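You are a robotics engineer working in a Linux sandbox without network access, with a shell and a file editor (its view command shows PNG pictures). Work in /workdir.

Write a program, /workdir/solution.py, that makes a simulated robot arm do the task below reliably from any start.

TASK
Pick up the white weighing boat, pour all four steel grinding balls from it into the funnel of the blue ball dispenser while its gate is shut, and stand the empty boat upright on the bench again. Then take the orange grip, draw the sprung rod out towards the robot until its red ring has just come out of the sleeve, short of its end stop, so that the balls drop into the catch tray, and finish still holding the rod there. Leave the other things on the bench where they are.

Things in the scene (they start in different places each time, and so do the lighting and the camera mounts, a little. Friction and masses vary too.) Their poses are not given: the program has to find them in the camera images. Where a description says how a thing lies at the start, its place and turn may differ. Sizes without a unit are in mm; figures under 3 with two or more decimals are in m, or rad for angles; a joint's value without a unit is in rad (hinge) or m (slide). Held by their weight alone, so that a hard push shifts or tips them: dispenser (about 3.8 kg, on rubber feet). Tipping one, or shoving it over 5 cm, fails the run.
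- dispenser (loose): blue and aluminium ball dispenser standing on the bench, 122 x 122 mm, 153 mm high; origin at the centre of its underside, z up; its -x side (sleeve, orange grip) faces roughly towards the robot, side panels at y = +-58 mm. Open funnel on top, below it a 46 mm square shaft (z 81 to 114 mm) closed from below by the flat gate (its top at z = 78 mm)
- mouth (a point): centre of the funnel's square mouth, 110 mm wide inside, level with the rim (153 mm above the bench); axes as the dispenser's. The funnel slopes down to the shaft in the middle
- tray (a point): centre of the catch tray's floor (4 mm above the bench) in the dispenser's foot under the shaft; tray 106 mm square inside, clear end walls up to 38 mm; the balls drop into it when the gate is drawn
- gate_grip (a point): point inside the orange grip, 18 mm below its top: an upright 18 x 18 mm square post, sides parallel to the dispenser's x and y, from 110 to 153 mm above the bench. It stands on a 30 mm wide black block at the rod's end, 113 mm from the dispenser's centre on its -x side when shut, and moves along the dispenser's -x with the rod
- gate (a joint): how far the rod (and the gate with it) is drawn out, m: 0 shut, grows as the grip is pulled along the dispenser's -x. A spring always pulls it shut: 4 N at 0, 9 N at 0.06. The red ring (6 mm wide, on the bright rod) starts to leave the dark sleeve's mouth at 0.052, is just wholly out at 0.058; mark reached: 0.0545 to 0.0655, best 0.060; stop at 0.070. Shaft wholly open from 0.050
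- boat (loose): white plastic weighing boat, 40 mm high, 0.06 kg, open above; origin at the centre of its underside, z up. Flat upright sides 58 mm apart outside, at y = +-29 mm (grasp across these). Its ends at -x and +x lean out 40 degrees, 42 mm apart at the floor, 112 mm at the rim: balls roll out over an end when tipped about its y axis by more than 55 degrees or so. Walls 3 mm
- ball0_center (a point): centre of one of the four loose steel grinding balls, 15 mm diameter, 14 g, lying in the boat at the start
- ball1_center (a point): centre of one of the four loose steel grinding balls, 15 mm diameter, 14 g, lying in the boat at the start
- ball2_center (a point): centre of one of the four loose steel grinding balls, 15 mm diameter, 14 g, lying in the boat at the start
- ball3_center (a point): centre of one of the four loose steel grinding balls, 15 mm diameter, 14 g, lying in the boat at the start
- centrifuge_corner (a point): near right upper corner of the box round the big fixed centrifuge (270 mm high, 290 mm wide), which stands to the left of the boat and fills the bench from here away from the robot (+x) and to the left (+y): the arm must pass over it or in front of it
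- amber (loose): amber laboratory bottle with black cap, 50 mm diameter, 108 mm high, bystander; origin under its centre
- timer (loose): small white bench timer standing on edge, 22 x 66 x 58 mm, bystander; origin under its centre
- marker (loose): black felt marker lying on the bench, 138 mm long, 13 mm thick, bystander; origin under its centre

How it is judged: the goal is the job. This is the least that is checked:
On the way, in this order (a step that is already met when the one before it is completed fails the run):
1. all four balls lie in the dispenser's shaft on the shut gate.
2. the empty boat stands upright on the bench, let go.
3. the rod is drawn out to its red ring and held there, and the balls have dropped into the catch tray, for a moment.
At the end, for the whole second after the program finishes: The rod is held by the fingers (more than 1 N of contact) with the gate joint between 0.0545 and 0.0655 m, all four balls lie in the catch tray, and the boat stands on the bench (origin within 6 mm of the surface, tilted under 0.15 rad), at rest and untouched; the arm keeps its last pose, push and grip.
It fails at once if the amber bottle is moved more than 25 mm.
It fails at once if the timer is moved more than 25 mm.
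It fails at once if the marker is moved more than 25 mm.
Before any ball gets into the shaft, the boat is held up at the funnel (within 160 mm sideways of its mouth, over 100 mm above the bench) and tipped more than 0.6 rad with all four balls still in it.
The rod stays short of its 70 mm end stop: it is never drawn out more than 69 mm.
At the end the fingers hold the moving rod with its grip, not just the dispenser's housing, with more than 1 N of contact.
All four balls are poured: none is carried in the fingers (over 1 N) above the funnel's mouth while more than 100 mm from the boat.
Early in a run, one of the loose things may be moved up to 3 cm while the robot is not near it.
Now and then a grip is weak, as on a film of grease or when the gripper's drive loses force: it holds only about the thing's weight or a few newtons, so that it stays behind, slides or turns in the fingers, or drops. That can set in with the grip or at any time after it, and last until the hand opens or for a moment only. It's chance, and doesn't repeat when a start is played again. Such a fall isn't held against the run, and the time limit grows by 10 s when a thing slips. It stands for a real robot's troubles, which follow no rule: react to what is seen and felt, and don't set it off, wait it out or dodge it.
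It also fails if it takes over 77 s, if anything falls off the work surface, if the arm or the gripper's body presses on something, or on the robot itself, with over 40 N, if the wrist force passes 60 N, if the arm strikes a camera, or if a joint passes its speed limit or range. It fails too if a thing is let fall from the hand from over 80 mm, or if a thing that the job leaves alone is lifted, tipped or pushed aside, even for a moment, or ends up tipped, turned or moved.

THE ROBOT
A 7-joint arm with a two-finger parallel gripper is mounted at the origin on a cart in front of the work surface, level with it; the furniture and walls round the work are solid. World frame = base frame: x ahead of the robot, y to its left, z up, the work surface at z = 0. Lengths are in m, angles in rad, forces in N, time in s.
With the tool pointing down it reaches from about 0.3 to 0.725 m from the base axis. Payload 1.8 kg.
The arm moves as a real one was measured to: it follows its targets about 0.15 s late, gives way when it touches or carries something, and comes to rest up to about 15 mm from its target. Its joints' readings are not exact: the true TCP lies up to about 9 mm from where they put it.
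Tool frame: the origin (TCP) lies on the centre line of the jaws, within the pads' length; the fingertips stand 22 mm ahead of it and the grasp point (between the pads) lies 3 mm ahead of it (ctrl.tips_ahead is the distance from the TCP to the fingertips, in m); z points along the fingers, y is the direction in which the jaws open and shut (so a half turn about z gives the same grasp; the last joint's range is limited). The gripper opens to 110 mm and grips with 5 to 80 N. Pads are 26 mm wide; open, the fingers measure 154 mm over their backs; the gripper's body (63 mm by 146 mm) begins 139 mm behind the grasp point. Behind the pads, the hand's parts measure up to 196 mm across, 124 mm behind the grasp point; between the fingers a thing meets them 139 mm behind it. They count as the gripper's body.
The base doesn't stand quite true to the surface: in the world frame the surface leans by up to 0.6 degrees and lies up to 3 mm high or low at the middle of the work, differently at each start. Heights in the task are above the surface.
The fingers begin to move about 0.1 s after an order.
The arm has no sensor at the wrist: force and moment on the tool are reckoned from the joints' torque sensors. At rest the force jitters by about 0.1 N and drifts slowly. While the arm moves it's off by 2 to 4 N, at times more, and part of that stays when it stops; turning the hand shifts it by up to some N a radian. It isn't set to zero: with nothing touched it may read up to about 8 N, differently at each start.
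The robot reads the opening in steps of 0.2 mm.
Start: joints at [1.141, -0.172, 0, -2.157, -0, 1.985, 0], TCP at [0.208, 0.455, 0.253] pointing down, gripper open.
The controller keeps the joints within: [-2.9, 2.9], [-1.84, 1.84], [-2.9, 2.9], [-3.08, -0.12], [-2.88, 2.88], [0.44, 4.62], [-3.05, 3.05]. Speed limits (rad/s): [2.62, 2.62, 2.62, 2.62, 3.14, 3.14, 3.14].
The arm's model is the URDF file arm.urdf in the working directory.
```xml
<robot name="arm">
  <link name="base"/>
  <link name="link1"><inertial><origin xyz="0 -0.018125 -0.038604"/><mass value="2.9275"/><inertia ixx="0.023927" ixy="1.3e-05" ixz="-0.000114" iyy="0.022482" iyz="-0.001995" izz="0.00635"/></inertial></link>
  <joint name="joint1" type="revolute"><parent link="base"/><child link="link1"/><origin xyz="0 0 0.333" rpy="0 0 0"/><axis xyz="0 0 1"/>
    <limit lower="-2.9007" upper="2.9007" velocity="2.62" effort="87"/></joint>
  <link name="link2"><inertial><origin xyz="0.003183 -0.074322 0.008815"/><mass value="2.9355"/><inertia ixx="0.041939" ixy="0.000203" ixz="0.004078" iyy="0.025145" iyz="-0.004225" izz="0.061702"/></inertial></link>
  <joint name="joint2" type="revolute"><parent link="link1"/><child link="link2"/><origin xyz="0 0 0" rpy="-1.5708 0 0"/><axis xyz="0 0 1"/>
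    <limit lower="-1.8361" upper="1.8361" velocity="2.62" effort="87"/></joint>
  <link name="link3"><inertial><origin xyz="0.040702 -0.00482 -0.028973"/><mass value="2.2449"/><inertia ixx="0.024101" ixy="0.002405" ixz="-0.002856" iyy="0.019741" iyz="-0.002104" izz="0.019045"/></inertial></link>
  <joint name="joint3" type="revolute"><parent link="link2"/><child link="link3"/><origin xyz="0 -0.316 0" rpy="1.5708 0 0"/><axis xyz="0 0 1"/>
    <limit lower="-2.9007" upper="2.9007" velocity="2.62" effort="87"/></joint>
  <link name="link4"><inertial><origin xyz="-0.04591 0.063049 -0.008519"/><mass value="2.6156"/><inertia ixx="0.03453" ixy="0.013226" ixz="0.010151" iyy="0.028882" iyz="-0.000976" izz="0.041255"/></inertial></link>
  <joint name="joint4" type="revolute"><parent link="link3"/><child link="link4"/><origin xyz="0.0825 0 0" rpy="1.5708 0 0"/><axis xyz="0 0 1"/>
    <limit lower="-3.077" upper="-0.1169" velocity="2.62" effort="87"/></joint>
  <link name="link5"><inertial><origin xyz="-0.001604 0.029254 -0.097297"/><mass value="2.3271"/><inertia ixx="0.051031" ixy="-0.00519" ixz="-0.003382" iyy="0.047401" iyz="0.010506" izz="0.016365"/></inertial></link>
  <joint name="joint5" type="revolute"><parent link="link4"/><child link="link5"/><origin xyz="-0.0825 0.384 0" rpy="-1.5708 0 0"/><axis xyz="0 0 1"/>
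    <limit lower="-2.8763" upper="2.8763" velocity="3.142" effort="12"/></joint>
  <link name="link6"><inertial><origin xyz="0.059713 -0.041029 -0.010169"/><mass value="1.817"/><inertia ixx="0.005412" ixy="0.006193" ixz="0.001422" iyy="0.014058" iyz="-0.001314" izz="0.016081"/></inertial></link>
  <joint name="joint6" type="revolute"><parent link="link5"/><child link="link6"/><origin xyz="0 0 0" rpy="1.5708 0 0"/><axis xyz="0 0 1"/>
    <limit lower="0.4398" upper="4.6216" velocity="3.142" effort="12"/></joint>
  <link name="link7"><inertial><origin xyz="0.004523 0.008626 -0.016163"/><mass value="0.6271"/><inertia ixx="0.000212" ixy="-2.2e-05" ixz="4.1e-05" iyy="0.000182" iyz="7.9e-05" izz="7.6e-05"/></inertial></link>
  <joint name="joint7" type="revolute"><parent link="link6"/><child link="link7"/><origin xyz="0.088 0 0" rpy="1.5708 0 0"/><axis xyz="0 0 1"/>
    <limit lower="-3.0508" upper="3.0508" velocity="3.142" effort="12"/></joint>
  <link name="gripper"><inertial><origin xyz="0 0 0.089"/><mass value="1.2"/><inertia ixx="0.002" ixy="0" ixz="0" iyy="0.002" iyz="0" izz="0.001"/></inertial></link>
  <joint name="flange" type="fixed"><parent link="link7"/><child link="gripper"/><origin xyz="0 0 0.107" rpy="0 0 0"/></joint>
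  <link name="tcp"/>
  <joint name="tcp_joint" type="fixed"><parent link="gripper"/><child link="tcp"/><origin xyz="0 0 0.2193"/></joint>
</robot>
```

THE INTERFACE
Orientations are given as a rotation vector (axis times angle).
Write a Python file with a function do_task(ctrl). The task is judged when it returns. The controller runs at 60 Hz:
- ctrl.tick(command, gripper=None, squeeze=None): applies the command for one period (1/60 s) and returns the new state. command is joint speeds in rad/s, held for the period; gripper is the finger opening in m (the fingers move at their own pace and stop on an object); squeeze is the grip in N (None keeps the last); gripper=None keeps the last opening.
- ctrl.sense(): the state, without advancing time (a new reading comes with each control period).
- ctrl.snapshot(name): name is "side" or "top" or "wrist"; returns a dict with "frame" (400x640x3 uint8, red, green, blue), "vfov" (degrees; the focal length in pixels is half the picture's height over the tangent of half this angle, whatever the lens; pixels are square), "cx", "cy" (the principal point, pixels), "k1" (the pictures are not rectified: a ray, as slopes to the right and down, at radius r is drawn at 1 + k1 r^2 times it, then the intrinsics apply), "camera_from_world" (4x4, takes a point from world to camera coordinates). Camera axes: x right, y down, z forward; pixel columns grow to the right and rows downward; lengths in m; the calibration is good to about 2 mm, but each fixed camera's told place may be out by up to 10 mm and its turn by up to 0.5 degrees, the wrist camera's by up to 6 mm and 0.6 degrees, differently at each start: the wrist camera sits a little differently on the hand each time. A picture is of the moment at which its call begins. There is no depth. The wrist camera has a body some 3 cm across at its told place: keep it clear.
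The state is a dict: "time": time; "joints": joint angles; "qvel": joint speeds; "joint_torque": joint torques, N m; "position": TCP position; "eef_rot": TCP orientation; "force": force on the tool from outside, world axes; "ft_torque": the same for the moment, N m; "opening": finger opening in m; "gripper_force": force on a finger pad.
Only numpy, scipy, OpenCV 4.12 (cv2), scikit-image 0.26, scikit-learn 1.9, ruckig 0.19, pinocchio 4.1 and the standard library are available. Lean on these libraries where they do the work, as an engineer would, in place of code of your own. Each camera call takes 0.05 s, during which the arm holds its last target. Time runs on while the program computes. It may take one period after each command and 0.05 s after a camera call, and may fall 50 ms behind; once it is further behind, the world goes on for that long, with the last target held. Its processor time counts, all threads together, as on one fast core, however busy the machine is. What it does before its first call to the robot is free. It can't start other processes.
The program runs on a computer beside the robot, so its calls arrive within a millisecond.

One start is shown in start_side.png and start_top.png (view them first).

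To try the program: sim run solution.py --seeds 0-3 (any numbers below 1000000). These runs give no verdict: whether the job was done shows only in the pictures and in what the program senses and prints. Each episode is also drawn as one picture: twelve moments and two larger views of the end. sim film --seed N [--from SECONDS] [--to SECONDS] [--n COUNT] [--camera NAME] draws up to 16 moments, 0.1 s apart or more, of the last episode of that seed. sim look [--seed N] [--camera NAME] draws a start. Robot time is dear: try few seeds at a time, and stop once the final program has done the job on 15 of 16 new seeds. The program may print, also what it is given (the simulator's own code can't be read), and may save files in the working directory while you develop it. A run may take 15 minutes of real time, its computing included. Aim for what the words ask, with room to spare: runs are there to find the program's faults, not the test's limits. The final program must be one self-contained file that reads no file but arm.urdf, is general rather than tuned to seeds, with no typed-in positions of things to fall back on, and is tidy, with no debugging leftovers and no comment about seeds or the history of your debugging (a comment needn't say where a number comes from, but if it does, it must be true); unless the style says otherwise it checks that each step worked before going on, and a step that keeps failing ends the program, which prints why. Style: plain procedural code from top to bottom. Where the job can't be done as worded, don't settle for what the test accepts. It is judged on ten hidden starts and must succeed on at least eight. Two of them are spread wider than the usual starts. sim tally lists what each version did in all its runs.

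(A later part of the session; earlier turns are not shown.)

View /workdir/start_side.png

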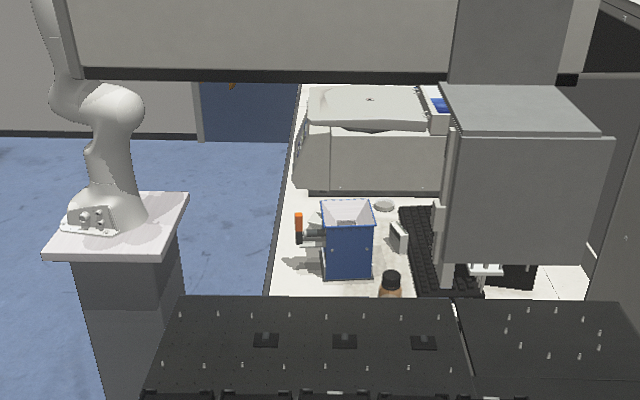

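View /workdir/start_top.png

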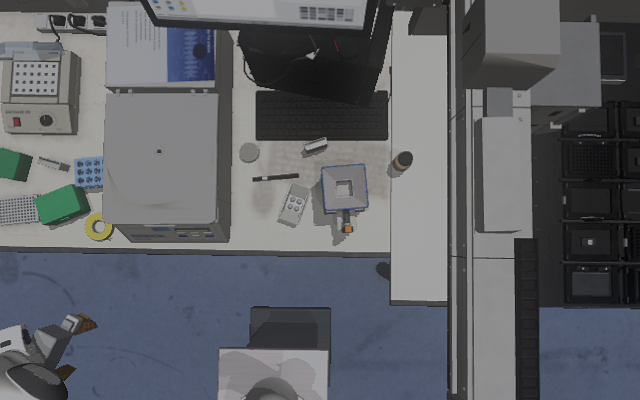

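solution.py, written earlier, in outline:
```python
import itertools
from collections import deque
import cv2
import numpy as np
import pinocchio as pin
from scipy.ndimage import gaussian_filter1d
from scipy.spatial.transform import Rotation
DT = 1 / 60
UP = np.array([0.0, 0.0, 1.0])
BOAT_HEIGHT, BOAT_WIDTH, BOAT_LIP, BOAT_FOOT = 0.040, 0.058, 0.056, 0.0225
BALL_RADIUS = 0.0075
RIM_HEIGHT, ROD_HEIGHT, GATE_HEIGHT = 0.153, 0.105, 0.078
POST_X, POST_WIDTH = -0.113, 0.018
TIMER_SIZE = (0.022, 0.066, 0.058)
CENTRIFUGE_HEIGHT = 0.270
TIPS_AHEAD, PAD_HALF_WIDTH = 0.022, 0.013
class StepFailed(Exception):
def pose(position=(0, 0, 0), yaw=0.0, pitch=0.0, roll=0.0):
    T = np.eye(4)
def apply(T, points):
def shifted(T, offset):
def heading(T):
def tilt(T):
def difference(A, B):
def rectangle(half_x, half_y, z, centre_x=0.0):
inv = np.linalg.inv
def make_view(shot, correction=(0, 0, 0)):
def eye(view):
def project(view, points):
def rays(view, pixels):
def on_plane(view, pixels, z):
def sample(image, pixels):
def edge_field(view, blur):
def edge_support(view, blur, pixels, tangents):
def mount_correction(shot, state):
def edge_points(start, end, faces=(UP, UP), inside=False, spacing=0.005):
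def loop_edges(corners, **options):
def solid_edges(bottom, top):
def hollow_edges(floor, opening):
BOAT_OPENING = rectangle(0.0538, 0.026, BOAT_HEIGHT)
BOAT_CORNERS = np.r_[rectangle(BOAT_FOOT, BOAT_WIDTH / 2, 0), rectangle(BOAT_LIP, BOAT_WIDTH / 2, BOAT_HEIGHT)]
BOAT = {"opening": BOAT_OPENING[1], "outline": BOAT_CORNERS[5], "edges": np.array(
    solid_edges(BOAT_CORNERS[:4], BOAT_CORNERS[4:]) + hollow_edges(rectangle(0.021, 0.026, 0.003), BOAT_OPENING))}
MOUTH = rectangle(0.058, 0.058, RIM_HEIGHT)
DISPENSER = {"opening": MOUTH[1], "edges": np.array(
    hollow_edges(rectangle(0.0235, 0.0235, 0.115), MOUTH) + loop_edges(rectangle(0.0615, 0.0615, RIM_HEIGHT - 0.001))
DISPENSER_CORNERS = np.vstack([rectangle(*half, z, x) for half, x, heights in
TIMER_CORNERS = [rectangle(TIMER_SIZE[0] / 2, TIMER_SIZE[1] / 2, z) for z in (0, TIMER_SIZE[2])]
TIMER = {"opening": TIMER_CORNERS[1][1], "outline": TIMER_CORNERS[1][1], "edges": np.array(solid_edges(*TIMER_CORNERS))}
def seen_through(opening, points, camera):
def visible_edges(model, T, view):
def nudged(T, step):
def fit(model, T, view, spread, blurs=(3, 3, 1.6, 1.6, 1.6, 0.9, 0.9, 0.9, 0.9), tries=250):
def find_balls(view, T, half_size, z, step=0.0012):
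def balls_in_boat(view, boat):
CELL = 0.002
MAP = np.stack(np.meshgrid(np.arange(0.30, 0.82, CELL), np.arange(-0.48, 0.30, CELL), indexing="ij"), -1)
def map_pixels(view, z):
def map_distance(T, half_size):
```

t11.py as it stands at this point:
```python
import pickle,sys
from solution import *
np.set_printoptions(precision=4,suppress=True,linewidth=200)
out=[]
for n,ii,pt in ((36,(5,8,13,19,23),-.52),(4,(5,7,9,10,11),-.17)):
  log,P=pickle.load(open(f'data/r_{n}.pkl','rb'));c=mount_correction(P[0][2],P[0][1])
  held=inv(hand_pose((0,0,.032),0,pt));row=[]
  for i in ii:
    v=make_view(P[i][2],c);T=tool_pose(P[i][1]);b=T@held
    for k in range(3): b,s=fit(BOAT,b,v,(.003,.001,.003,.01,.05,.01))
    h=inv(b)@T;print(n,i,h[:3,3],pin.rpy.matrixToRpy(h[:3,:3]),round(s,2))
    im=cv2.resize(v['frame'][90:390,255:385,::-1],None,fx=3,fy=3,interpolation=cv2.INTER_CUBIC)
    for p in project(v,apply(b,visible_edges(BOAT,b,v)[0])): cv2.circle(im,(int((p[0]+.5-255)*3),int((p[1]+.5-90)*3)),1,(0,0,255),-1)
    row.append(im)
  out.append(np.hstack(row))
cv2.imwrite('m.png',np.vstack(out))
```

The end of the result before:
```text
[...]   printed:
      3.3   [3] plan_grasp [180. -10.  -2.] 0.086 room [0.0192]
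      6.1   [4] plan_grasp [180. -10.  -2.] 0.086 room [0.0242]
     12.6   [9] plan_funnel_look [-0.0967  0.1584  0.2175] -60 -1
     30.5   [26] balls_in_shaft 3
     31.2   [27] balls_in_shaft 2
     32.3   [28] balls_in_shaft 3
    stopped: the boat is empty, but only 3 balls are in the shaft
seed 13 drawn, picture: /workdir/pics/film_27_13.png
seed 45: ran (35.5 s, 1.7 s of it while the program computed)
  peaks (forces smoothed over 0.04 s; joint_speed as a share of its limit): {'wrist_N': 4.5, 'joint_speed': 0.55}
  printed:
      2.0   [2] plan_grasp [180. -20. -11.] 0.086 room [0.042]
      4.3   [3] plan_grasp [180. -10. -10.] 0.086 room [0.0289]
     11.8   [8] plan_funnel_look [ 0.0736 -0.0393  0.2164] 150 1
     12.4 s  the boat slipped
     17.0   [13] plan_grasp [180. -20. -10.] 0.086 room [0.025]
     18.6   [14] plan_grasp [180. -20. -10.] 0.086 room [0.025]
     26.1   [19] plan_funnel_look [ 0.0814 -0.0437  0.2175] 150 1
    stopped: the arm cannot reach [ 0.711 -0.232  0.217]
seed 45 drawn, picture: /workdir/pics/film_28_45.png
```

```bash
cd /workdir; grep -v "check_grip True" data/r_11.txt | tail -22; echo; cat data/r_45.txt | head -40; tail -5 data/r_45.txt; tail -8 data/r_38.txt; head -16 data/r_19.txt; python - <<'E'
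import pickle,cv2,numpy as np
L=lambda n:pickle.load(open(f'data/r_{n}.pkl','rb'))[1]
g=lambda P,i:cv2.putText(P[i][2]['frame'][...,::-1].copy(),'%d %.1f'%(i,P[i][1]['time']),(5,20),0,.7,(0,0,255),2)
a,b,c,d=L(13),L(19),L(45),L(11)
cv2.imwrite('m.png',np.vstack([np.hstack([g(a,i) for i in (26,27,28)]),np.hstack([g(b,i) for i in (3,6,25)]),np.hstack([g(c,i) for i in (5,8,9)]),np.hstack([g(d,i) for i in (3,28,32)])]))
E
```

View /workdir/m.png

```text
 28.9   [25] follow True dur 1.3 len 0.223 dev 0.0083 end 0.0043 dF 4.0
 28.9   [26] refit_dispenser True [ 0.4864 -0.3143 -0.0057] -0.28
 28.9   [26] balls_in_shaft 4
 30.1   [26] follow True dur 1.1 len 0.093 dev 0.0054 end 0.0040 dF 3.8
 30.1   [27] refit_dispenser True [ 0.4867 -0.3148 -0.0065] -0.28
 31.3   [27] follow True dur 1.1 len 0.062 dev 0.0021 end 0.0008 dF 2.8
 33.9   [28] follow True dur 2.1 len 0.058 dev 0.0012 end 0.0010 dF 18.3
 35.1   [29] follow True dur 0.7 len 0.003 dev 0.0004 end 0.0005 dF 1.8
 35.5   [30] red_ring_length 0.0009
 36.1   [30] follow True dur 0.6 len 0.001 dev 0.0000 end 0.0005 dF 0.2
 36.5   [31] red_ring_length 0.0009
 37.1   [31] follow True dur 0.6 len 0.001 dev 0.0001 end 0.0004 dF 2.2
 37.5   [32] red_ring_length 0.0009
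 38.8   [32] follow False dur 1.2 len 0.058 dev 0.0005 end 0.0042 dF 34.4
 40.2   [32] follow True dur 1.0 len 0.066 dev 0.0048 end 0.0036 dF 3.2
 40.9   [32] follow True dur 0.6 len 0.011 dev 0.0026 end 0.0026 dF 3.1
 40.9   [33] refit_dispenser True [ 0.4807 -0.3131 -0.0054] -0.27
 43.0   [33] follow True dur 2.0 len 0.056 dev 0.0027 end 0.0019 dF 2.2
 45.8   [34] follow True dur 2.4 len 0.058 dev 0.0007 end 0.0010 dF 12.6
 46.9   [35] follow True dur 0.7 len 0.003 dev 0.0005 end 0.0006 dF 1.2
 47.3   [36] red_ring_length 0.0057
 47.3   [37] balls_in_shaft 0

  2.0   [1] follow True dur 1.9 len 0.570 dev 0.0102 end 0.0080 dF 6.0
  2.0   [2] refit_dispenser True [ 0.6765 -0.1849  0.0052] 0.04
  2.0   [2] plan_grasp [180. -20. -11.] 0.086 room [0.042]
  4.3   [2] follow True dur 1.7 len 0.178 dev 0.0083 end 0.0039 dF 4.5
  4.3   [3] refit_dispenser True [ 0.6563 -0.1943  0.0035] 0.05
  4.3   [3] look_at_boat True [ 0.4962 -0.1119  0.0064] side 0.132 front 0.446 by 4
  4.3   [3] plan_grasp [180. -10. -10.] 0.086 room [0.0289]
  5.7   [3] follow True dur 1.0 len 0.017 dev 0.0058 end 0.0035 dF 2.6
  7.7   [3] follow True dur 2.0 len 0.111 dev 0.0066 end 0.0025 dF 3.1
  9.1   [4] follow True dur 1.4 len 0.051 dev 0.0033 end 0.0007 dF 3.6
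 10.4   [5] follow True dur 0.8 len 0.016 dev 0.0029 end 0.0026 dF 4.5
 10.4   [6] check_grip True [ 0.     -0.     -0.     -0.0003 -0.0004 -0.0003] balls 4
 11.0   [7] check_grip True [ 0.0001 -0.     -0.     -0.001  -0.0028 -0.0004] balls 4
 11.6   [8] check_grip True [ 0.0005 -0.      0.     -0.0012 -0.012   0.0003] balls 4
 11.8   [8] follow True dur 1.3 len 0.160 dev 0.0069 end 0.0036 dF 4.5
 11.8   [8] plan_funnel_look [ 0.0736 -0.0393  0.2164] 150 1
 12.4   [8] follow False dur 0.5 len 0.266 dev 0.0023 end 0.2628 dF 3.0
 12.4   [9] check_grip False [ 0.0002  0.0002 -0.005   0.0046 -0.0057 -0.0031] balls 3
 13.0   [9] follow True dur 0.6 len 0.009 dev 0.0015 end 0.0010 dF 1.7
 13.0   [10] check_grip False [-0.0004  0.0004 -0.0067  0.0093  0.0128 -0.0047] balls 3
 14.4   [10] follow True dur 1.3 len 0.161 dev 0.0031 end 0.0033 dF 2.8
 14.4   [11] check_grip False [-0.0007  0.0004 -0.0072  0.0117  0.0087 -0.0026] balls 3
 15.4   [11] follow False dur 1.0 len 0.017 dev 0.0014 end 0.0038 dF 8.4
 17.0   [11] follow True dur 1.2 len 0.172 dev 0.0099 end 0.0035 dF 4.4
 17.0   [12] refit_dispenser True [ 0.6555 -0.1945  0.0032] 0.06
 17.0   [12] look_at_boat True [ 0.497  -0.1146  0.0068] side 0.130 front 0.446 by 5
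 17.0   [13] plan_grasp [180. -20. -10.] 0.086 room [0.025]
 18.6   [13] follow True dur 1.2 len 0.007 dev 0.0059 end 0.0039 dF 2.6
 18.6   [14] refit_dispenser True [ 0.6561 -0.1933  0.0037] 0.06
 18.6   [14] look_at_boat True [ 0.4973 -0.1135  0.0052] side 0.132 front 0.446 by 5
 18.6   [14] plan_grasp [180. -20. -10.] 0.086 room [0.025]
 21.1   [14] follow True dur 2.0 len 0.128 dev 0.0042 end 0.0022 dF 3.3
 23.4   [15] follow True dur 2.2 len 0.049 dev 0.0036 end 0.0018 dF 3.8
 24.7   [16] follow True dur 0.9 len 0.016 dev 0.0029 end 0.0026 dF 3.1
 24.7   [17] check_grip True [ 0.0003 -0.0001 -0.0002 -0.0027 -0.0084  0.0001] balls 4
 25.3   [18] check_grip True [ 0.0002 -0.0001 -0.0001 -0.0033 -0.0073  0.0008] balls 3
 25.9   [19] check_grip True [ 0.0001 -0.0001 -0.0001 -0.0029 -0.0001 -0.0002] balls 3
 26.1   [19] follow True dur 1.3 len 0.161 dev 0.0088 end 0.0040 dF 4.3
 26.1   [19] plan_funnel_look [ 0.0814 -0.0437  0.2175] 150 1
 26.5   [20] check_grip True [ 0.0001 -0.0001  0.     -0.0029 -0.0028  0.0012] balls 2
 32.1   [30] check_grip True [ 0.      0.0004  0.0005  0.0096  0.0052 -0.0013] balls 4
 32.7   [31] check_grip True [ 0.0007  0.0001 -0.0012  0.0059 -0.0043  0.0011] balls 0
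 33.3   [32] check_grip True [ 0.0005  0.0001 -0.0015  0.0046 -0.0204  0.0016] balls 0
 33.8   [32] follow True dur 2.9 len 0.029 dev 0.0057 end 0.0009 dF 3.7
 34.1   [33] check_grip True [ 0.001   0.0001 -0.0011  0.0036 -0.0324  0.0031] balls 0
 14.2   [15] follow True dur 1.3 len 0.033 dev 0.0080 end 0.0040 dF 2.8
 14.3   [16] check_grip True [ 0.0001 -0.      0.0008  0.0015 -0.011  -0.0025] balls 4
 14.9   [17] check_grip True [ 0.     -0.      0.0008  0.0014 -0.0103 -0.0025] balls 4
 15.6   [18] check_grip True [ 0.     -0.      0.0008  0.002  -0.01   -0.0041] balls 4
 16.2   [19] check_grip True [-0.0005  0.0001  0.0001  0.0026  0.0015 -0.0029] balls 0
 16.8   [20] check_grip True [-0.0008  0.0001  0.0003  0.0041  0.0108 -0.0035] balls 0
 17.2   [20] follow True dur 2.7 len 0.029 dev 0.0048 end 0.0013 dF 3.5
 17.5   [21] check_grip True [-0.0006  0.0001  0.0002  0.0037  0.0054 -0.0038] balls 0
  2.1   [1] follow True dur 2.0 len 0.588 dev 0.0101 end 0.0080 dF 6.5
  2.1   [2] refit_dispenser True [ 0.5315 -0.2212 -0.0018] -0.29
  2.1   [2] plan_grasp [169. -40. -32.] 0.076 room [0.0109]
  4.7   [2] follow True dur 2.0 len 0.254 dev 0.0100 end 0.0040 dF 3.5
  4.7   [3] refit_dispenser True [ 0.5487 -0.2015 -0.0016] -0.28
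  4.7   [3] look_at_boat True [ 0.6246 -0.1109  0.0039] side 0.126 front 0.448 by 4
  4.7   [3] plan_grasp [164. -30. -31.] 0.076 room [0.0013]
  6.2   [3] follow True dur 1.1 len 0.023 dev 0.0058 end 0.0039 dF 2.9
  7.9   [3] follow True dur 1.7 len 0.102 dev 0.0058 end 0.0020 dF 4.2
  9.2   [4] follow True dur 1.3 len 0.049 dev 0.0019 end 0.0013 dF 3.0
 10.4   [5] follow True dur 0.8 len 0.016 dev 0.0028 end 0.0013 dF 3.9
 10.4   [6] check_grip True [-0.0001  0.     -0.0002 -0.0004  0.003   0.0008] balls 4
 11.0   [7] check_grip True [-0.0001  0.0001 -0.0003  0.0003 -0.0001 -0.0009] balls 4
 11.6   [8] check_grip True [-0.0002  0.     -0.0003 -0.0006  0.0061  0.0001] balls 4
 11.8   [8] follow True dur 1.3 len 0.157 dev 0.0060 end 0.0032 dF 4.1
 11.8   [8] plan_funnel_look [-0.0046 -0.0725  0.2311] -90 -1
```

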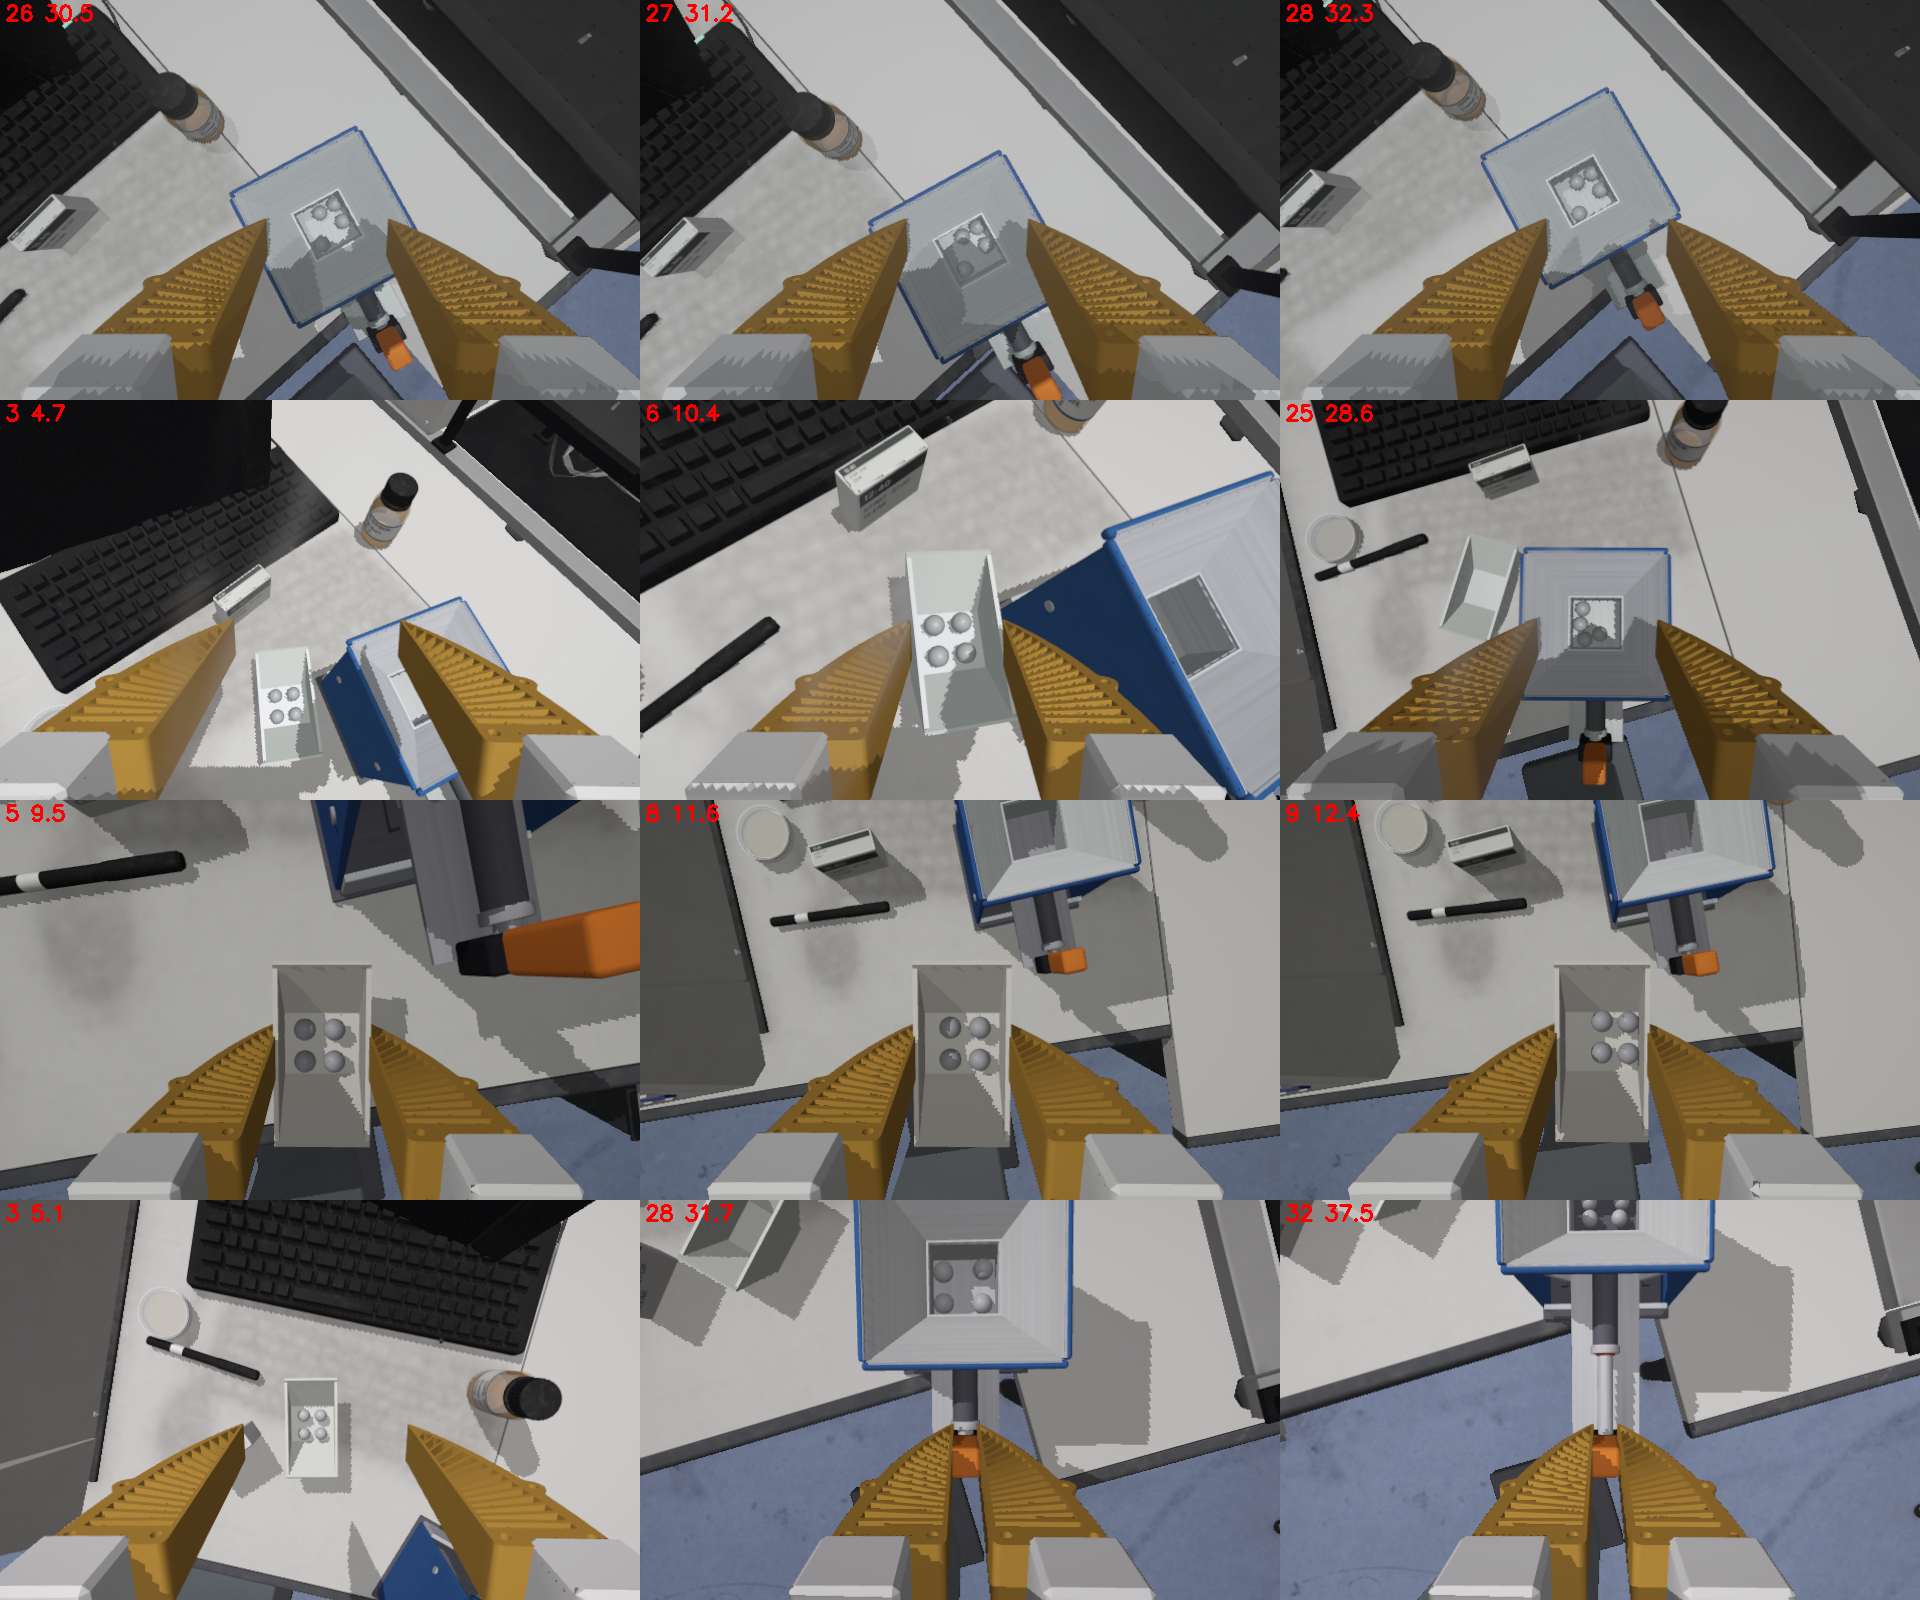

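```bash
cd /workdir; cat > t12.py <<'E'
import pickle,sys
from solution import *
np.set_printoptions(precision=1,suppress=True,linewidth=200)
for n in sys.argv[1:]:
    log,P=pickle.load(open(f'data/r_{n}.pkl','rb'));print(n)
    I=[i for i,l in enumerate(log) if .012<l[2]['opening']<.019 and l[2]['gripper_force']>2]
    if not I: continue
    s0=log[I[0]-12][2];T0=tool_pose(s0);R=pose(yaw=heading(T0))[:3,:3]
    for i in I[::20]:
        s=log[i][2];print('%.1f'%s['time'],(s['position']-s0['position'])@R*1000,(s['force']-s0['force'])@R,np.round((s['ft_torque']-s0['ft_torque'])@R,2).tolist(),pin.log3(tool_pose(s)[:3,:3]@T0[:3,:3].T)@R*1000,round(s['gripper_force']))
E
python t12.py 11 19 36; python - <<'E'
import pickle
log,P=pickle.load(open('/workdir/data/r_45.pkl','rb'))
for c,g,s in log:
    if 12.1<s['time']<12.6: print('%.2f %.4f %.1f'%(s['time'],s['opening'],s['gripper_force']),end=' | ')
E
```

```text
11
31.6 [0.3 0.2 0.1] [-2.2 14.5  2.6] [4.95, 0.27, 0.97] [ 0.6 -0.9 -0.3] 7
31.9 [ 0.3  0.5 -0. ] [-2.4  1.7  4.6] [-0.12, 1.23, 0.11] [-0.2 -1.3  5.5] 50
32.3 [-0.   0.6 -0.1] [4.8 1.  0. ] [-0.24, -0.61, 0.0] [-0.6 -1.9  6.6] 50
32.6 [-7.8  0.5 -0.2] [7.2 2.  0.4] [-0.21, -1.44, 0.01] [-0.2 -4.6  6.3] 50
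32.9 [-25.    0.1  -0.3] [ 9.   2.4 -1.9] [-0.35, -1.63, 0.07] [-2.5 -6.3  5.8] 50
33.3 [-40.3  -0.4  -0.4] [ 9.9  0.1 -4.9] [-0.49, -2.08, 0.06] [-5.2 -9.8  8.3] 50
33.6 [-52.4  -0.4  -0.4] [11.5 -0.6 -5.9] [-0.78, -2.29, 0.01] [-5.4 -9.   7.6] 50
33.9 [-56.8   0.3  -0.4] [10.7 -0.2 -4.7] [-0.84, -2.28, -0.0] [-3.3 -5.4  6.6] 50
34.3 [-56.9   0.3  -0.4] [10.7 -0.5 -4.6] [-0.83, -2.3, -0.0] [-3.2 -5.2  6.6] 50
34.6 [-56.9   0.3  -0.4] [11.2 -0.4 -4.9] [-0.8, -2.45, -0.01] [-3.2 -5.1  6.7] 50
35.0 [-59.6   0.3  -0.3] [10.6  0.4 -4.9] [-0.91, -2.48, 0.04] [-0.6 -1.2  7.8] 50
35.3 [-60.4   0.5  -0.3] [10.5  1.  -5.8] [-1.02, -2.42, 0.03] [-0.4 -1.   7.7] 50
35.7 [-60.4   0.5  -0.3] [10.5  1.2 -5.8] [-1.02, -2.42, 0.03] [-0.4 -1.   7.7] 50
36.0 [-60.4   0.5  -0.3] [10.4  1.1 -5.8] [-1.02, -2.44, 0.05] [-0.4 -1.   7.7] 50
36.4 [-60.4   0.5  -0.3] [10.4  1.1 -5.9] [-1.02, -2.44, 0.04] [-0.4 -1.   7.7] 50
36.8 [-60.4   0.5  -0.3] [10.4  1.1 -6. ] [-1.0, -2.42, 0.04] [-0.4 -1.   7.7] 50
37.1 [-60.3   0.5  -0.2] [10.4  0.8 -8.1] [-1.04, -2.32, 0.01] [-0.4 -1.1  7.7] 50
37.4 [-60.3   0.5  -0.2] [10.4  0.8 -8.3] [-1.03, -2.31, 0.02] [-0.5 -1.1  7.8] 50
37.8 [-59.3   0.5  -0.2] [ 9.4  0.9 -6.9] [-0.75, -2.1, 0.01] [-1.5 -0.2  9.4] 50
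38.1 [-43.6   0.6  -0. ] [ 6.4  0.8 -6.7] [-0.66, -1.84, 0.11] [-2.7  5.8 11.8] 50
38.5 [-11.3   0.8   0. ] [ 3.7  1.8 -3.5] [-0.4, -1.41, 0.24] [-0.6  5.4 11.6] 50
38.8 [-6.1  0.8  0.1] [-3.3  0.7  1.3] [-0.5, 0.92, 0.22] [ 2.1  9.  10.8] 50
43.5 [-6.  -0.7 -0.1] [ 1.8 -0.3 -0.8] [-0.55, 0.27, -0.0] [ 0.5 -0.8 14.3] 50
43.8 [-6.2 -0.6 -0.2] [ 5.2  0.3 -1.9] [-0.46, -0.63, -0.04] [-0.4 -2.3 15.1] 50
44.1 [-11.7  -0.7  -0.3] [ 7.5  1.2 -1.9] [-0.47, -1.2, -0.03] [ 0.1 -4.2 15.6] 50
44.5 [-27.5  -1.   -0.4] [ 8.1  1.1 -4.5] [-0.43, -1.37, -0.05] [-1.8 -6.  14.5] 50
44.8 [-43.6  -1.4  -0.5] [10.5  0.8 -6.2] [-0.47, -1.68, -0.06] [-2.6 -7.2 14.4] 50
45.1 [-57.4  -1.6  -0.5] [ 9.5 -0.6 -6.8] [-0.69, -1.94, -0.11] [-2.7 -5.8 14.4] 50
45.5 [-62.8  -1.7  -0.5] [11.1 -2.1 -9. ] [-0.92, -1.93, -0.22] [-2.9 -4.8 14.4] 50
45.8 [-63.3  -1.7  -0.5] [11.1 -1.9 -8.7] [-0.93, -2.01, -0.21] [-2.4 -3.8 14.7] 50
46.1 [-63.6  -1.7  -0.5] [11.1 -2.1 -8.9] [-1.02, -1.99, -0.22] [-2.  -3.3 14.7] 50
46.5 [-64.   -1.7  -0.5] [12.1 -2.  -8.6] [-1.06, -2.05, -0.23] [-1.5 -2.5 15.1] 50
46.9 [-66.2  -1.7  -0.5] [11.7 -2.  -8.3] [-1.22, -2.17, -0.21] [-0.3 -0.4 15.7] 50
47.2 [-66.5  -1.7  -0.4] [11.6 -1.8 -8.2] [-1.25, -2.17, -0.19] [-0.4 -0.5 15.7] 50
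19
32.8 [0.3 0.3 0.1] [-1.6 16.8  1.7] [6.4, 0.14, 1.13] [ 0.8 -0.9 -0.1] 10
33.2 [0.3 0.4 0.1] [-0.3  3.   1.6] [0.23, 0.2, 0.12] [ 0.2 -1.   6.4] 50
33.5 [ 0.   0.5 -0. ] [3.4 2.3 0.9] [-0.1, -0.77, 0.01] [ 0.3 -1.2  6.5] 50
33.9 [-7.9  0.4 -0.2] [ 8.9  2.2 -0.8] [-0.26, -1.55, -0.22] [-0.7 -3.3  9.3] 50
34.2 [-25.    0.2  -0.3] [ 9.4  1.3 -2.5] [-0.38, -1.77, -0.18] [-1.6 -6.1  9.2] 50
34.5 [-40.1  -0.   -0.3] [11.8  0.5 -2.4] [-0.5, -2.03, -0.11] [ -2.3 -10.8   9.9] 50
34.9 [-52.5  -0.1  -0.3] [11.4 -0.  -6.2] [-0.73, -2.51, -0.08] [-2.2 -9.7  9.2] 50
35.2 [-56.4  -0.2  -0.2] [11.3 -0.7 -4.7] [-0.84, -2.53, -0.02] [-2.  -7.2  8.8] 50
35.5 [-56.9  -0.2  -0.2] [11.8 -1.3 -4.8] [-0.94, -2.59, -0.02] [-1.8 -5.7  8.2] 50
35.9 [-57.1  -0.2  -0.2] [12.3 -1.4 -5.2] [-0.99, -2.65, -0.04] [-1.7 -5.1  8.1] 50
36.3 [-57.2  -0.2  -0.2] [12.2 -1.  -5.1] [-1.01, -2.69, -0.06] [-1.7 -4.8  8. ] 50
36.6 [-59.4  -0.3  -0.2] [11.7 -1.9 -7.7] [-1.17, -2.89, 0.0] [-1.6  0.5  6.9] 50
36.9 [-59.9  -0.3  -0.2] [11.9 -2.4 -7.6] [-1.22, -2.86, 0.02] [-1.3  0.2  6.6] 50
36
34.4 [-0.4 -0.4 -0.4] [-1.6 15.   2.1] [5.63, 0.08, 1.9] [ 0.5  0.1 -0.6] 9
34.8 [-0.4 -0.1 -0.5] [-2.   1.8  4.6] [-0.3, 0.66, -0.02] [-1.2 -0.5  4.9] 50
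35.1 [-0.7 -0.2 -0.6] [3.8 3.5 1.5] [0.29, -0.63, 0.14] [-2.  -3.7  4.4] 50
35.5 [-7.3 -0.1 -0.7] [7.3 2.2 0.4] [0.04, -1.4, -0.06] [-4.  -7.5  6. ] 50
35.8 [-25.8  -0.1  -0.7] [ 7.5  2.2 -0.6] [0.03, -1.64, -0.05] [-3.3 -6.5  6.5] 50
36.1 [-41.5  -0.2  -0.6] [ 8.   3.4 -3.9] [-0.08, -2.11, 0.07] [-5.  -6.8  7.8] 50
36.5 [-53.4  -0.3  -0.5] [ 9.6  2.6 -2.5] [-0.16, -2.26, 0.08] [-5.  -7.5  7.2] 50
36.8 [-57.2  -0.3  -0.5] [11.   2.8 -3.9] [-0.31, -2.44, 0.06] [-4.3 -5.1  7.1] 50
37.1 [-57.7  -0.3  -0.5] [10.6  3.2 -3.9] [-0.34, -2.48, 0.07] [-3.7 -3.9  6.9] 50
37.5 [-57.8  -0.3  -0.5] [10.4  3.  -4.1] [-0.34, -2.49, 0.08] [-3.6 -3.7  6.8] 50
37.9 [-58.3  -0.3  -0.5] [10.1  2.7 -4.2] [-0.38, -2.56, 0.11] [-3.4 -2.2  6.7] 50
38.2 [-60.6  -0.3  -0.4] [ 9.1  1.2 -5.5] [-0.61, -2.58, 0.19] [-2.4 -1.1  5.5] 50
38.5 [-60.7  -0.3  -0.4] [ 9.3  1.  -5.7] [-0.65, -2.6, 0.17] [-2.4 -1.1  5.5] 50
12.11 0.0562 30.0 | 12.12 0.0569 16.4 | 12.14 0.0574 9.4 | 12.16 0.0576 7.1 | 12.18 0.0576 6.2 | 12.19 0.0559 31.8 | 12.21 0.0559 30.0 | 12.22 0.0559 30.0 | 12.24 0.0559 30.0 | 12.26 0.0559 30.0 | 12.28 0.0559 30.0 | 12.29 0.0559 30.0 | 12.31 0.0559 30.0 | 12.32 0.0559 30.0 | 12.34 0.0559 30.0 | 12.36 0.0559 30.0 | 12.43 0.0559 30.0 | 12.44 0.0559 30.0 | 12.46 0.0559 30.0 | 12.47 0.0559 30.0 | 12.49 0.0559 30.0 | 12.51 0.0559 30.0 | 12.53 0.0559 30.0 | 12.54 0.0559 30.0 | 12.56 0.0559 30.0 | 12.57 0.0559 30.0 | 12.59 0.0559 30.0 |
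```

```bash
cd /workdir; sed -i 's/I\[::20\]/I[::int(sys.argv[2])]/; s/in sys.argv\[1:\]/in sys.argv[1:2]/' t12.py; python t12.py 11 2 | head -75 | cut -c1-70; sim film --seed 11 --from 31.3 --to 34.3 --n 16 --camera wrist
```

```text
11
31.6 [0.3 0.2 0.1] [-2.2 14.5  2.6] [4.95, 0.27, 0.97] [ 0.6 -0.9 -0.3
31.6 [ 0.3  0.5 -0. ] [-3.2  2.1  3.9] [0.15, 1.03, 0.26] [ 0.6 -1.2  
31.6 [ 0.3  0.5 -0. ] [-2.2  2.7  3.5] [0.15, 0.99, 0.22] [ 0.2 -1.3  
31.6 [ 0.3  0.5 -0. ] [-2.7  1.7  4.3] [-0.12, 1.24, 0.14] [ 0.  -1.3 
31.7 [ 0.3  0.5 -0. ] [-2.7  1.6  4.3] [-0.09, 1.23, 0.12] [-0.1 -1.3 
31.7 [ 0.3  0.5 -0. ] [-2.6  1.9  4.6] [-0.14, 1.25, 0.14] [-0.1 -1.3 
31.8 [ 0.3  0.5 -0. ] [-2.4  1.8  4.5] [-0.1, 1.24, 0.12] [-0.1 -1.3  
31.8 [ 0.3  0.5 -0. ] [-2.4  1.9  4.5] [-0.12, 1.24, 0.13] [-0.2 -1.3 
31.9 [ 0.3  0.5 -0. ] [-2.4  1.8  4.5] [-0.12, 1.24, 0.12] [-0.1 -1.2 
31.9 [ 0.3  0.5 -0. ] [-2.4  1.8  4.6] [-0.09, 1.23, 0.12] [-0.1 -1.3 
31.9 [ 0.3  0.5 -0. ] [-2.4  1.7  4.6] [-0.12, 1.23, 0.11] [-0.2 -1.3 
32.0 [ 0.3  0.5 -0. ] [-2.4  1.8  4.5] [-0.11, 1.24, 0.12] [-0.2 -1.3 
32.0 [ 0.3  0.5 -0. ] [-2.4  1.8  4.6] [-0.13, 1.23, 0.11] [-0.2 -1.3 
32.0 [ 0.3  0.5 -0. ] [-2.3  1.8  4.6] [-0.13, 1.2, 0.11] [-0.2 -1.2  
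32.1 [ 0.3  0.5 -0. ] [-0.9  1.4  3.5] [-0.24, 0.89, 0.08] [-0.2 -1.2 
32.1 [ 0.2  0.6 -0.1] [0.8 0.6 2.2] [-0.42, 0.42, 0.0] [-0.2 -1.2  5.8
32.1 [ 0.1  0.6 -0.1] [1.8 0.4 1.6] [-0.42, 0.2, -0.02] [-0.2 -1.2  6.
32.2 [ 0.1  0.6 -0.1] [2.1 0.6 1.3] [-0.37, 0.07, 0.01] [-0.2 -1.3  6.
32.2 [ 0.1  0.6 -0.1] [2.9 0.7 0.8] [-0.34, -0.15, -0.01] [-0.3 -1.4  
32.2 [ 0.   0.6 -0.1] [3.6 0.9 0.6] [-0.27, -0.36, 0.02] [-0.4 -1.6  6
32.3 [-0.   0.6 -0.1] [4.8 1.  0. ] [-0.24, -0.61, 0.0] [-0.6 -1.9  6.
32.3 [-0.1  0.6 -0.1] [ 5.6  0.9 -0.4] [-0.21, -0.91, -0.0] [-0.8 -2.4
32.3 [-0.1  0.6 -0.1] [ 6.5  0.5 -0.8] [-0.16, -1.13, -0.05] [-1.1 -3.
32.4 [-0.3  0.6 -0.2] [ 6.8  0.4 -0.3] [-0.28, -1.17, -0.06] [-1.2 -3.
32.4 [-0.7  0.6 -0.2] [ 7.   0.3 -0.6] [-0.43, -1.18, -0.07] [-1.1 -3.
32.4 [-1.3  0.6 -0.2] [ 7.   0.9 -0.9] [-0.29, -1.2, -0.03] [-0.9 -3.9
32.5 [-2.2  0.6 -0.2] [ 7.2  2.  -0.7] [-0.31, -1.23, 0.01] [-0.5 -4.1
32.5 [-3.3  0.6 -0.2] [ 7.2  1.5 -0.4] [-0.26, -1.28, -0.02] [-0.2 -4.
32.5 [-4.6  0.5 -0.2] [ 7.1  1.9 -0.5] [-0.23, -1.31, 0.02] [-0.1 -4.4
32.6 [-6.1  0.5 -0.2] [6.9 1.6 0.1] [-0.22, -1.38, -0.01] [-0.1 -4.5  
32.6 [-7.8  0.5 -0.2] [7.2 2.  0.4] [-0.21, -1.44, 0.01] [-0.2 -4.6  6
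32.6 [-9.5  0.5 -0.2] [8.8 1.6 0.2] [-0.21, -1.41, -0.01] [-0.4 -4.7  
32.7 [-11.3   0.5  -0.2] [ 8.9  1.5 -0.7] [-0.21, -1.39, -0.03] [-0.6 
32.7 [-13.2   0.5  -0.3] [ 8.7  2.5 -0.8] [-0.27, -1.42, 0.02] [-0.8 -
32.7 [-15.    0.5  -0.3] [ 8.4  1.4 -1.5] [-0.24, -1.45, -0.03] [-1.  
32.8 [-16.8   0.4  -0.3] [ 8.1  1.7 -1.1] [-0.25, -1.51, -0.02] [-1.2 
32.8 [-18.5   0.4  -0.3] [ 7.5  2.3 -2.1] [-0.28, -1.5, 0.04] [-1.4 -5
32.8 [-20.2   0.4  -0.3] [ 8.2  2.1 -2. ] [-0.38, -1.53, 0.0] [-1.6 -5
32.9 [-21.8   0.3  -0.3] [ 8.   1.9 -2.5] [-0.35, -1.56, 0.02] [-1.9 -
32.9 [-23.4   0.2  -0.3] [ 8.4  1.9 -2.5] [-0.34, -1.58, 0.03] [-2.2 -
32.9 [-25.    0.1  -0.3] [ 9.   2.4 -1.9] [-0.35, -1.63, 0.07] [-2.5 -
33.0 [-26.6  -0.   -0.3] [ 9.4  1.7 -1.9] [-0.33, -1.67, 0.02] [-2.7 -
33.0 [-28.1  -0.1  -0.3] [ 9.3  1.3 -1.6] [-0.32, -1.7, 0.02] [-2.9 -6
33.0 [-29.6  -0.2  -0.4] [ 9.   0.9 -2.9] [-0.34, -1.67, 0.01] [-3.1 -
33.1 [-31.2  -0.3  -0.4] [ 8.1  1.1 -2.7] [-0.37, -1.76, 0.05] [-3.3 -
33.1 [-32.7  -0.3  -0.4] [ 8.2  1.6 -2.2] [-0.35, -1.85, 0.07] [-3.6 -
33.1 [-34.3  -0.4  -0.4] [ 9.   0.7 -2.9] [-0.35, -1.83, 0.03] [-3.8 -
33.2 [-35.8  -0.4  -0.4] [ 9.1 -0.2 -3. ] [-0.46, -2.24, 0.06] [-4.1 -
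33.2 [-37.3  -0.4  -0.3] [ 9.   1.6 -4.1] [-0.56, -2.12, 0.13] [-4.6 -
33.2 [-38.8  -0.4  -0.4] [ 9.4 -0.  -4.7] [-0.47, -2.1, 0.06] [-5.  -9
33.3 [-40.3  -0.4  -0.4] [ 9.9  0.1 -4.9] [-0.49, -2.08, 0.06] [-5.2 -
33.3 [-41.8  -0.5  -0.4] [10.3  0.4 -5. ] [-0.5, -2.07, 0.05] [ -5.4 -
33.3 [-43.2  -0.5  -0.4] [ 9.9 -0.4 -5.1] [-0.57, -2.09, 0.03] [ -5.6 
33.4 [-44.6  -0.5  -0.4] [10.8 -0.6 -4.6] [-0.54, -2.14, -0.01] [ -5.7
33.4 [-45.9  -0.5  -0.4] [11.2  0.  -5. ] [-0.63, -2.14, 0.03] [ -5.7 
33.4 [-47.3  -0.5  -0.4] [10.8  0.1 -4.8] [-0.66, -2.2, 0.06] [ -5.7 -
33.5 [-48.5  -0.6  -0.4] [11.2  0.6 -5.6] [-0.75, -2.16, 0.08] [-5.7 -
33.5 [-49.7  -0.6  -0.4] [10.4  1.1 -4.9] [-0.69, -2.21, 0.12] [-5.7 -
33.5 [-50.7  -0.6  -0.3] [11.4  1.1 -7.1] [-0.84, -2.23, 0.1] [-5.7 -9
33.6 [-51.6  -0.5  -0.4] [10.8  0.5 -5.9] [-0.77, -2.29, 0.07] [-5.5 -
33.6 [-52.4  -0.4  -0.4] [11.5 -0.6 -5.9] [-0.78, -2.29, 0.01] [-5.4 -
33.6 [-53.2  -0.4  -0.4] [11.5 -0.5 -6.2] [-0.79, -2.26, -0.0] [-5.3 -
33.7 [-53.8  -0.3  -0.4] [11.3 -0.3 -5.4] [-0.8, -2.29, 0.01] [-5.1 -8
33.7 [-54.4  -0.2  -0.4] [10.9  0.  -5.5] [-0.8, -2.32, 0.02] [-4.9 -8
33.7 [-54.9  -0.1  -0.4] [10.   0.  -5.7] [-0.83, -2.35, 0.01] [-4.6 -
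33.8 [-55.4   0.   -0.4] [ 9.7 -0.2 -5.9] [-0.83, -2.27, 0.01] [-4.4 -
33.8 [-55.8   0.1  -0.4] [ 9.7 -0.5 -5.7] [-0.82, -2.25, -0.01] [-4.1 
33.8 [-56.1   0.2  -0.4] [ 9.7 -0.6 -5.1] [-0.83, -2.28, -0.01] [-3.9 
33.9 [-56.4   0.2  -0.4] [10.4 -0.3 -4.7] [-0.81, -2.26, -0.01] [-3.7 
33.9 [-56.7   0.3  -0.4] [10.7 -0.1 -4.8] [-0.82, -2.27, -0.01] [-3.5 
33.9 [-56.8   0.3  -0.4] [10.7 -0.2 -4.7] [-0.84, -2.28, -0.0] [-3.3 -
34.0 [-56.9   0.3  -0.4] [10.6 -0.4 -4.8] [-0.82, -2.3, -0.02] [-3.3 -
34.0 [-56.9   0.3  -0.4] [10.8 -0.4 -4.7] [-0.84, -2.31, -0.01] [-3.2 
34.0 [-56.9   0.3  -0.4] [10.6 -0.4 -4.6] [-0.82, -2.31, -0.01] [-3.2 
picture: /workdir/pics/part_0_11.png
Traceback (most recent call last):
  File "/workdir/t12.py", line 10, in <module>
    s=log[i][2];print('%.1f'%s['time'],(s['position']-s0['position'])@R*1000,(s['force']-s0['force'])@R,np.round((s['ft_torque']-s0['ft_torque'])@R,2).tolist(),pin.log3(tool_pose(s)[:3,:3]@T0[:3,:3].T)@R*1000,round(s['gripper_force']))
                ~~~~~^^^^^^^^^^^^^^^^^^^^^^^^^^^^^^^^^^^^^^^^^^^^^^^^^^^^^^^^^^^^^^^^^^^^^^^^^^^^^^^^^^^^^^^^^^^^^^^^^^^^^^^^^^^^^^^^^^^^^^^^^^^^^^^^^^^^^^^^^^^^^^^^^^^^^^^^^^^^^^^^^^^^^^^^^^^^^^^^^^^^^^^^^^^^^^^^^^^^^^^^^^^^^^^^^^^^^^
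BrokenPipeError: [Errno 32] Broken pipe
```

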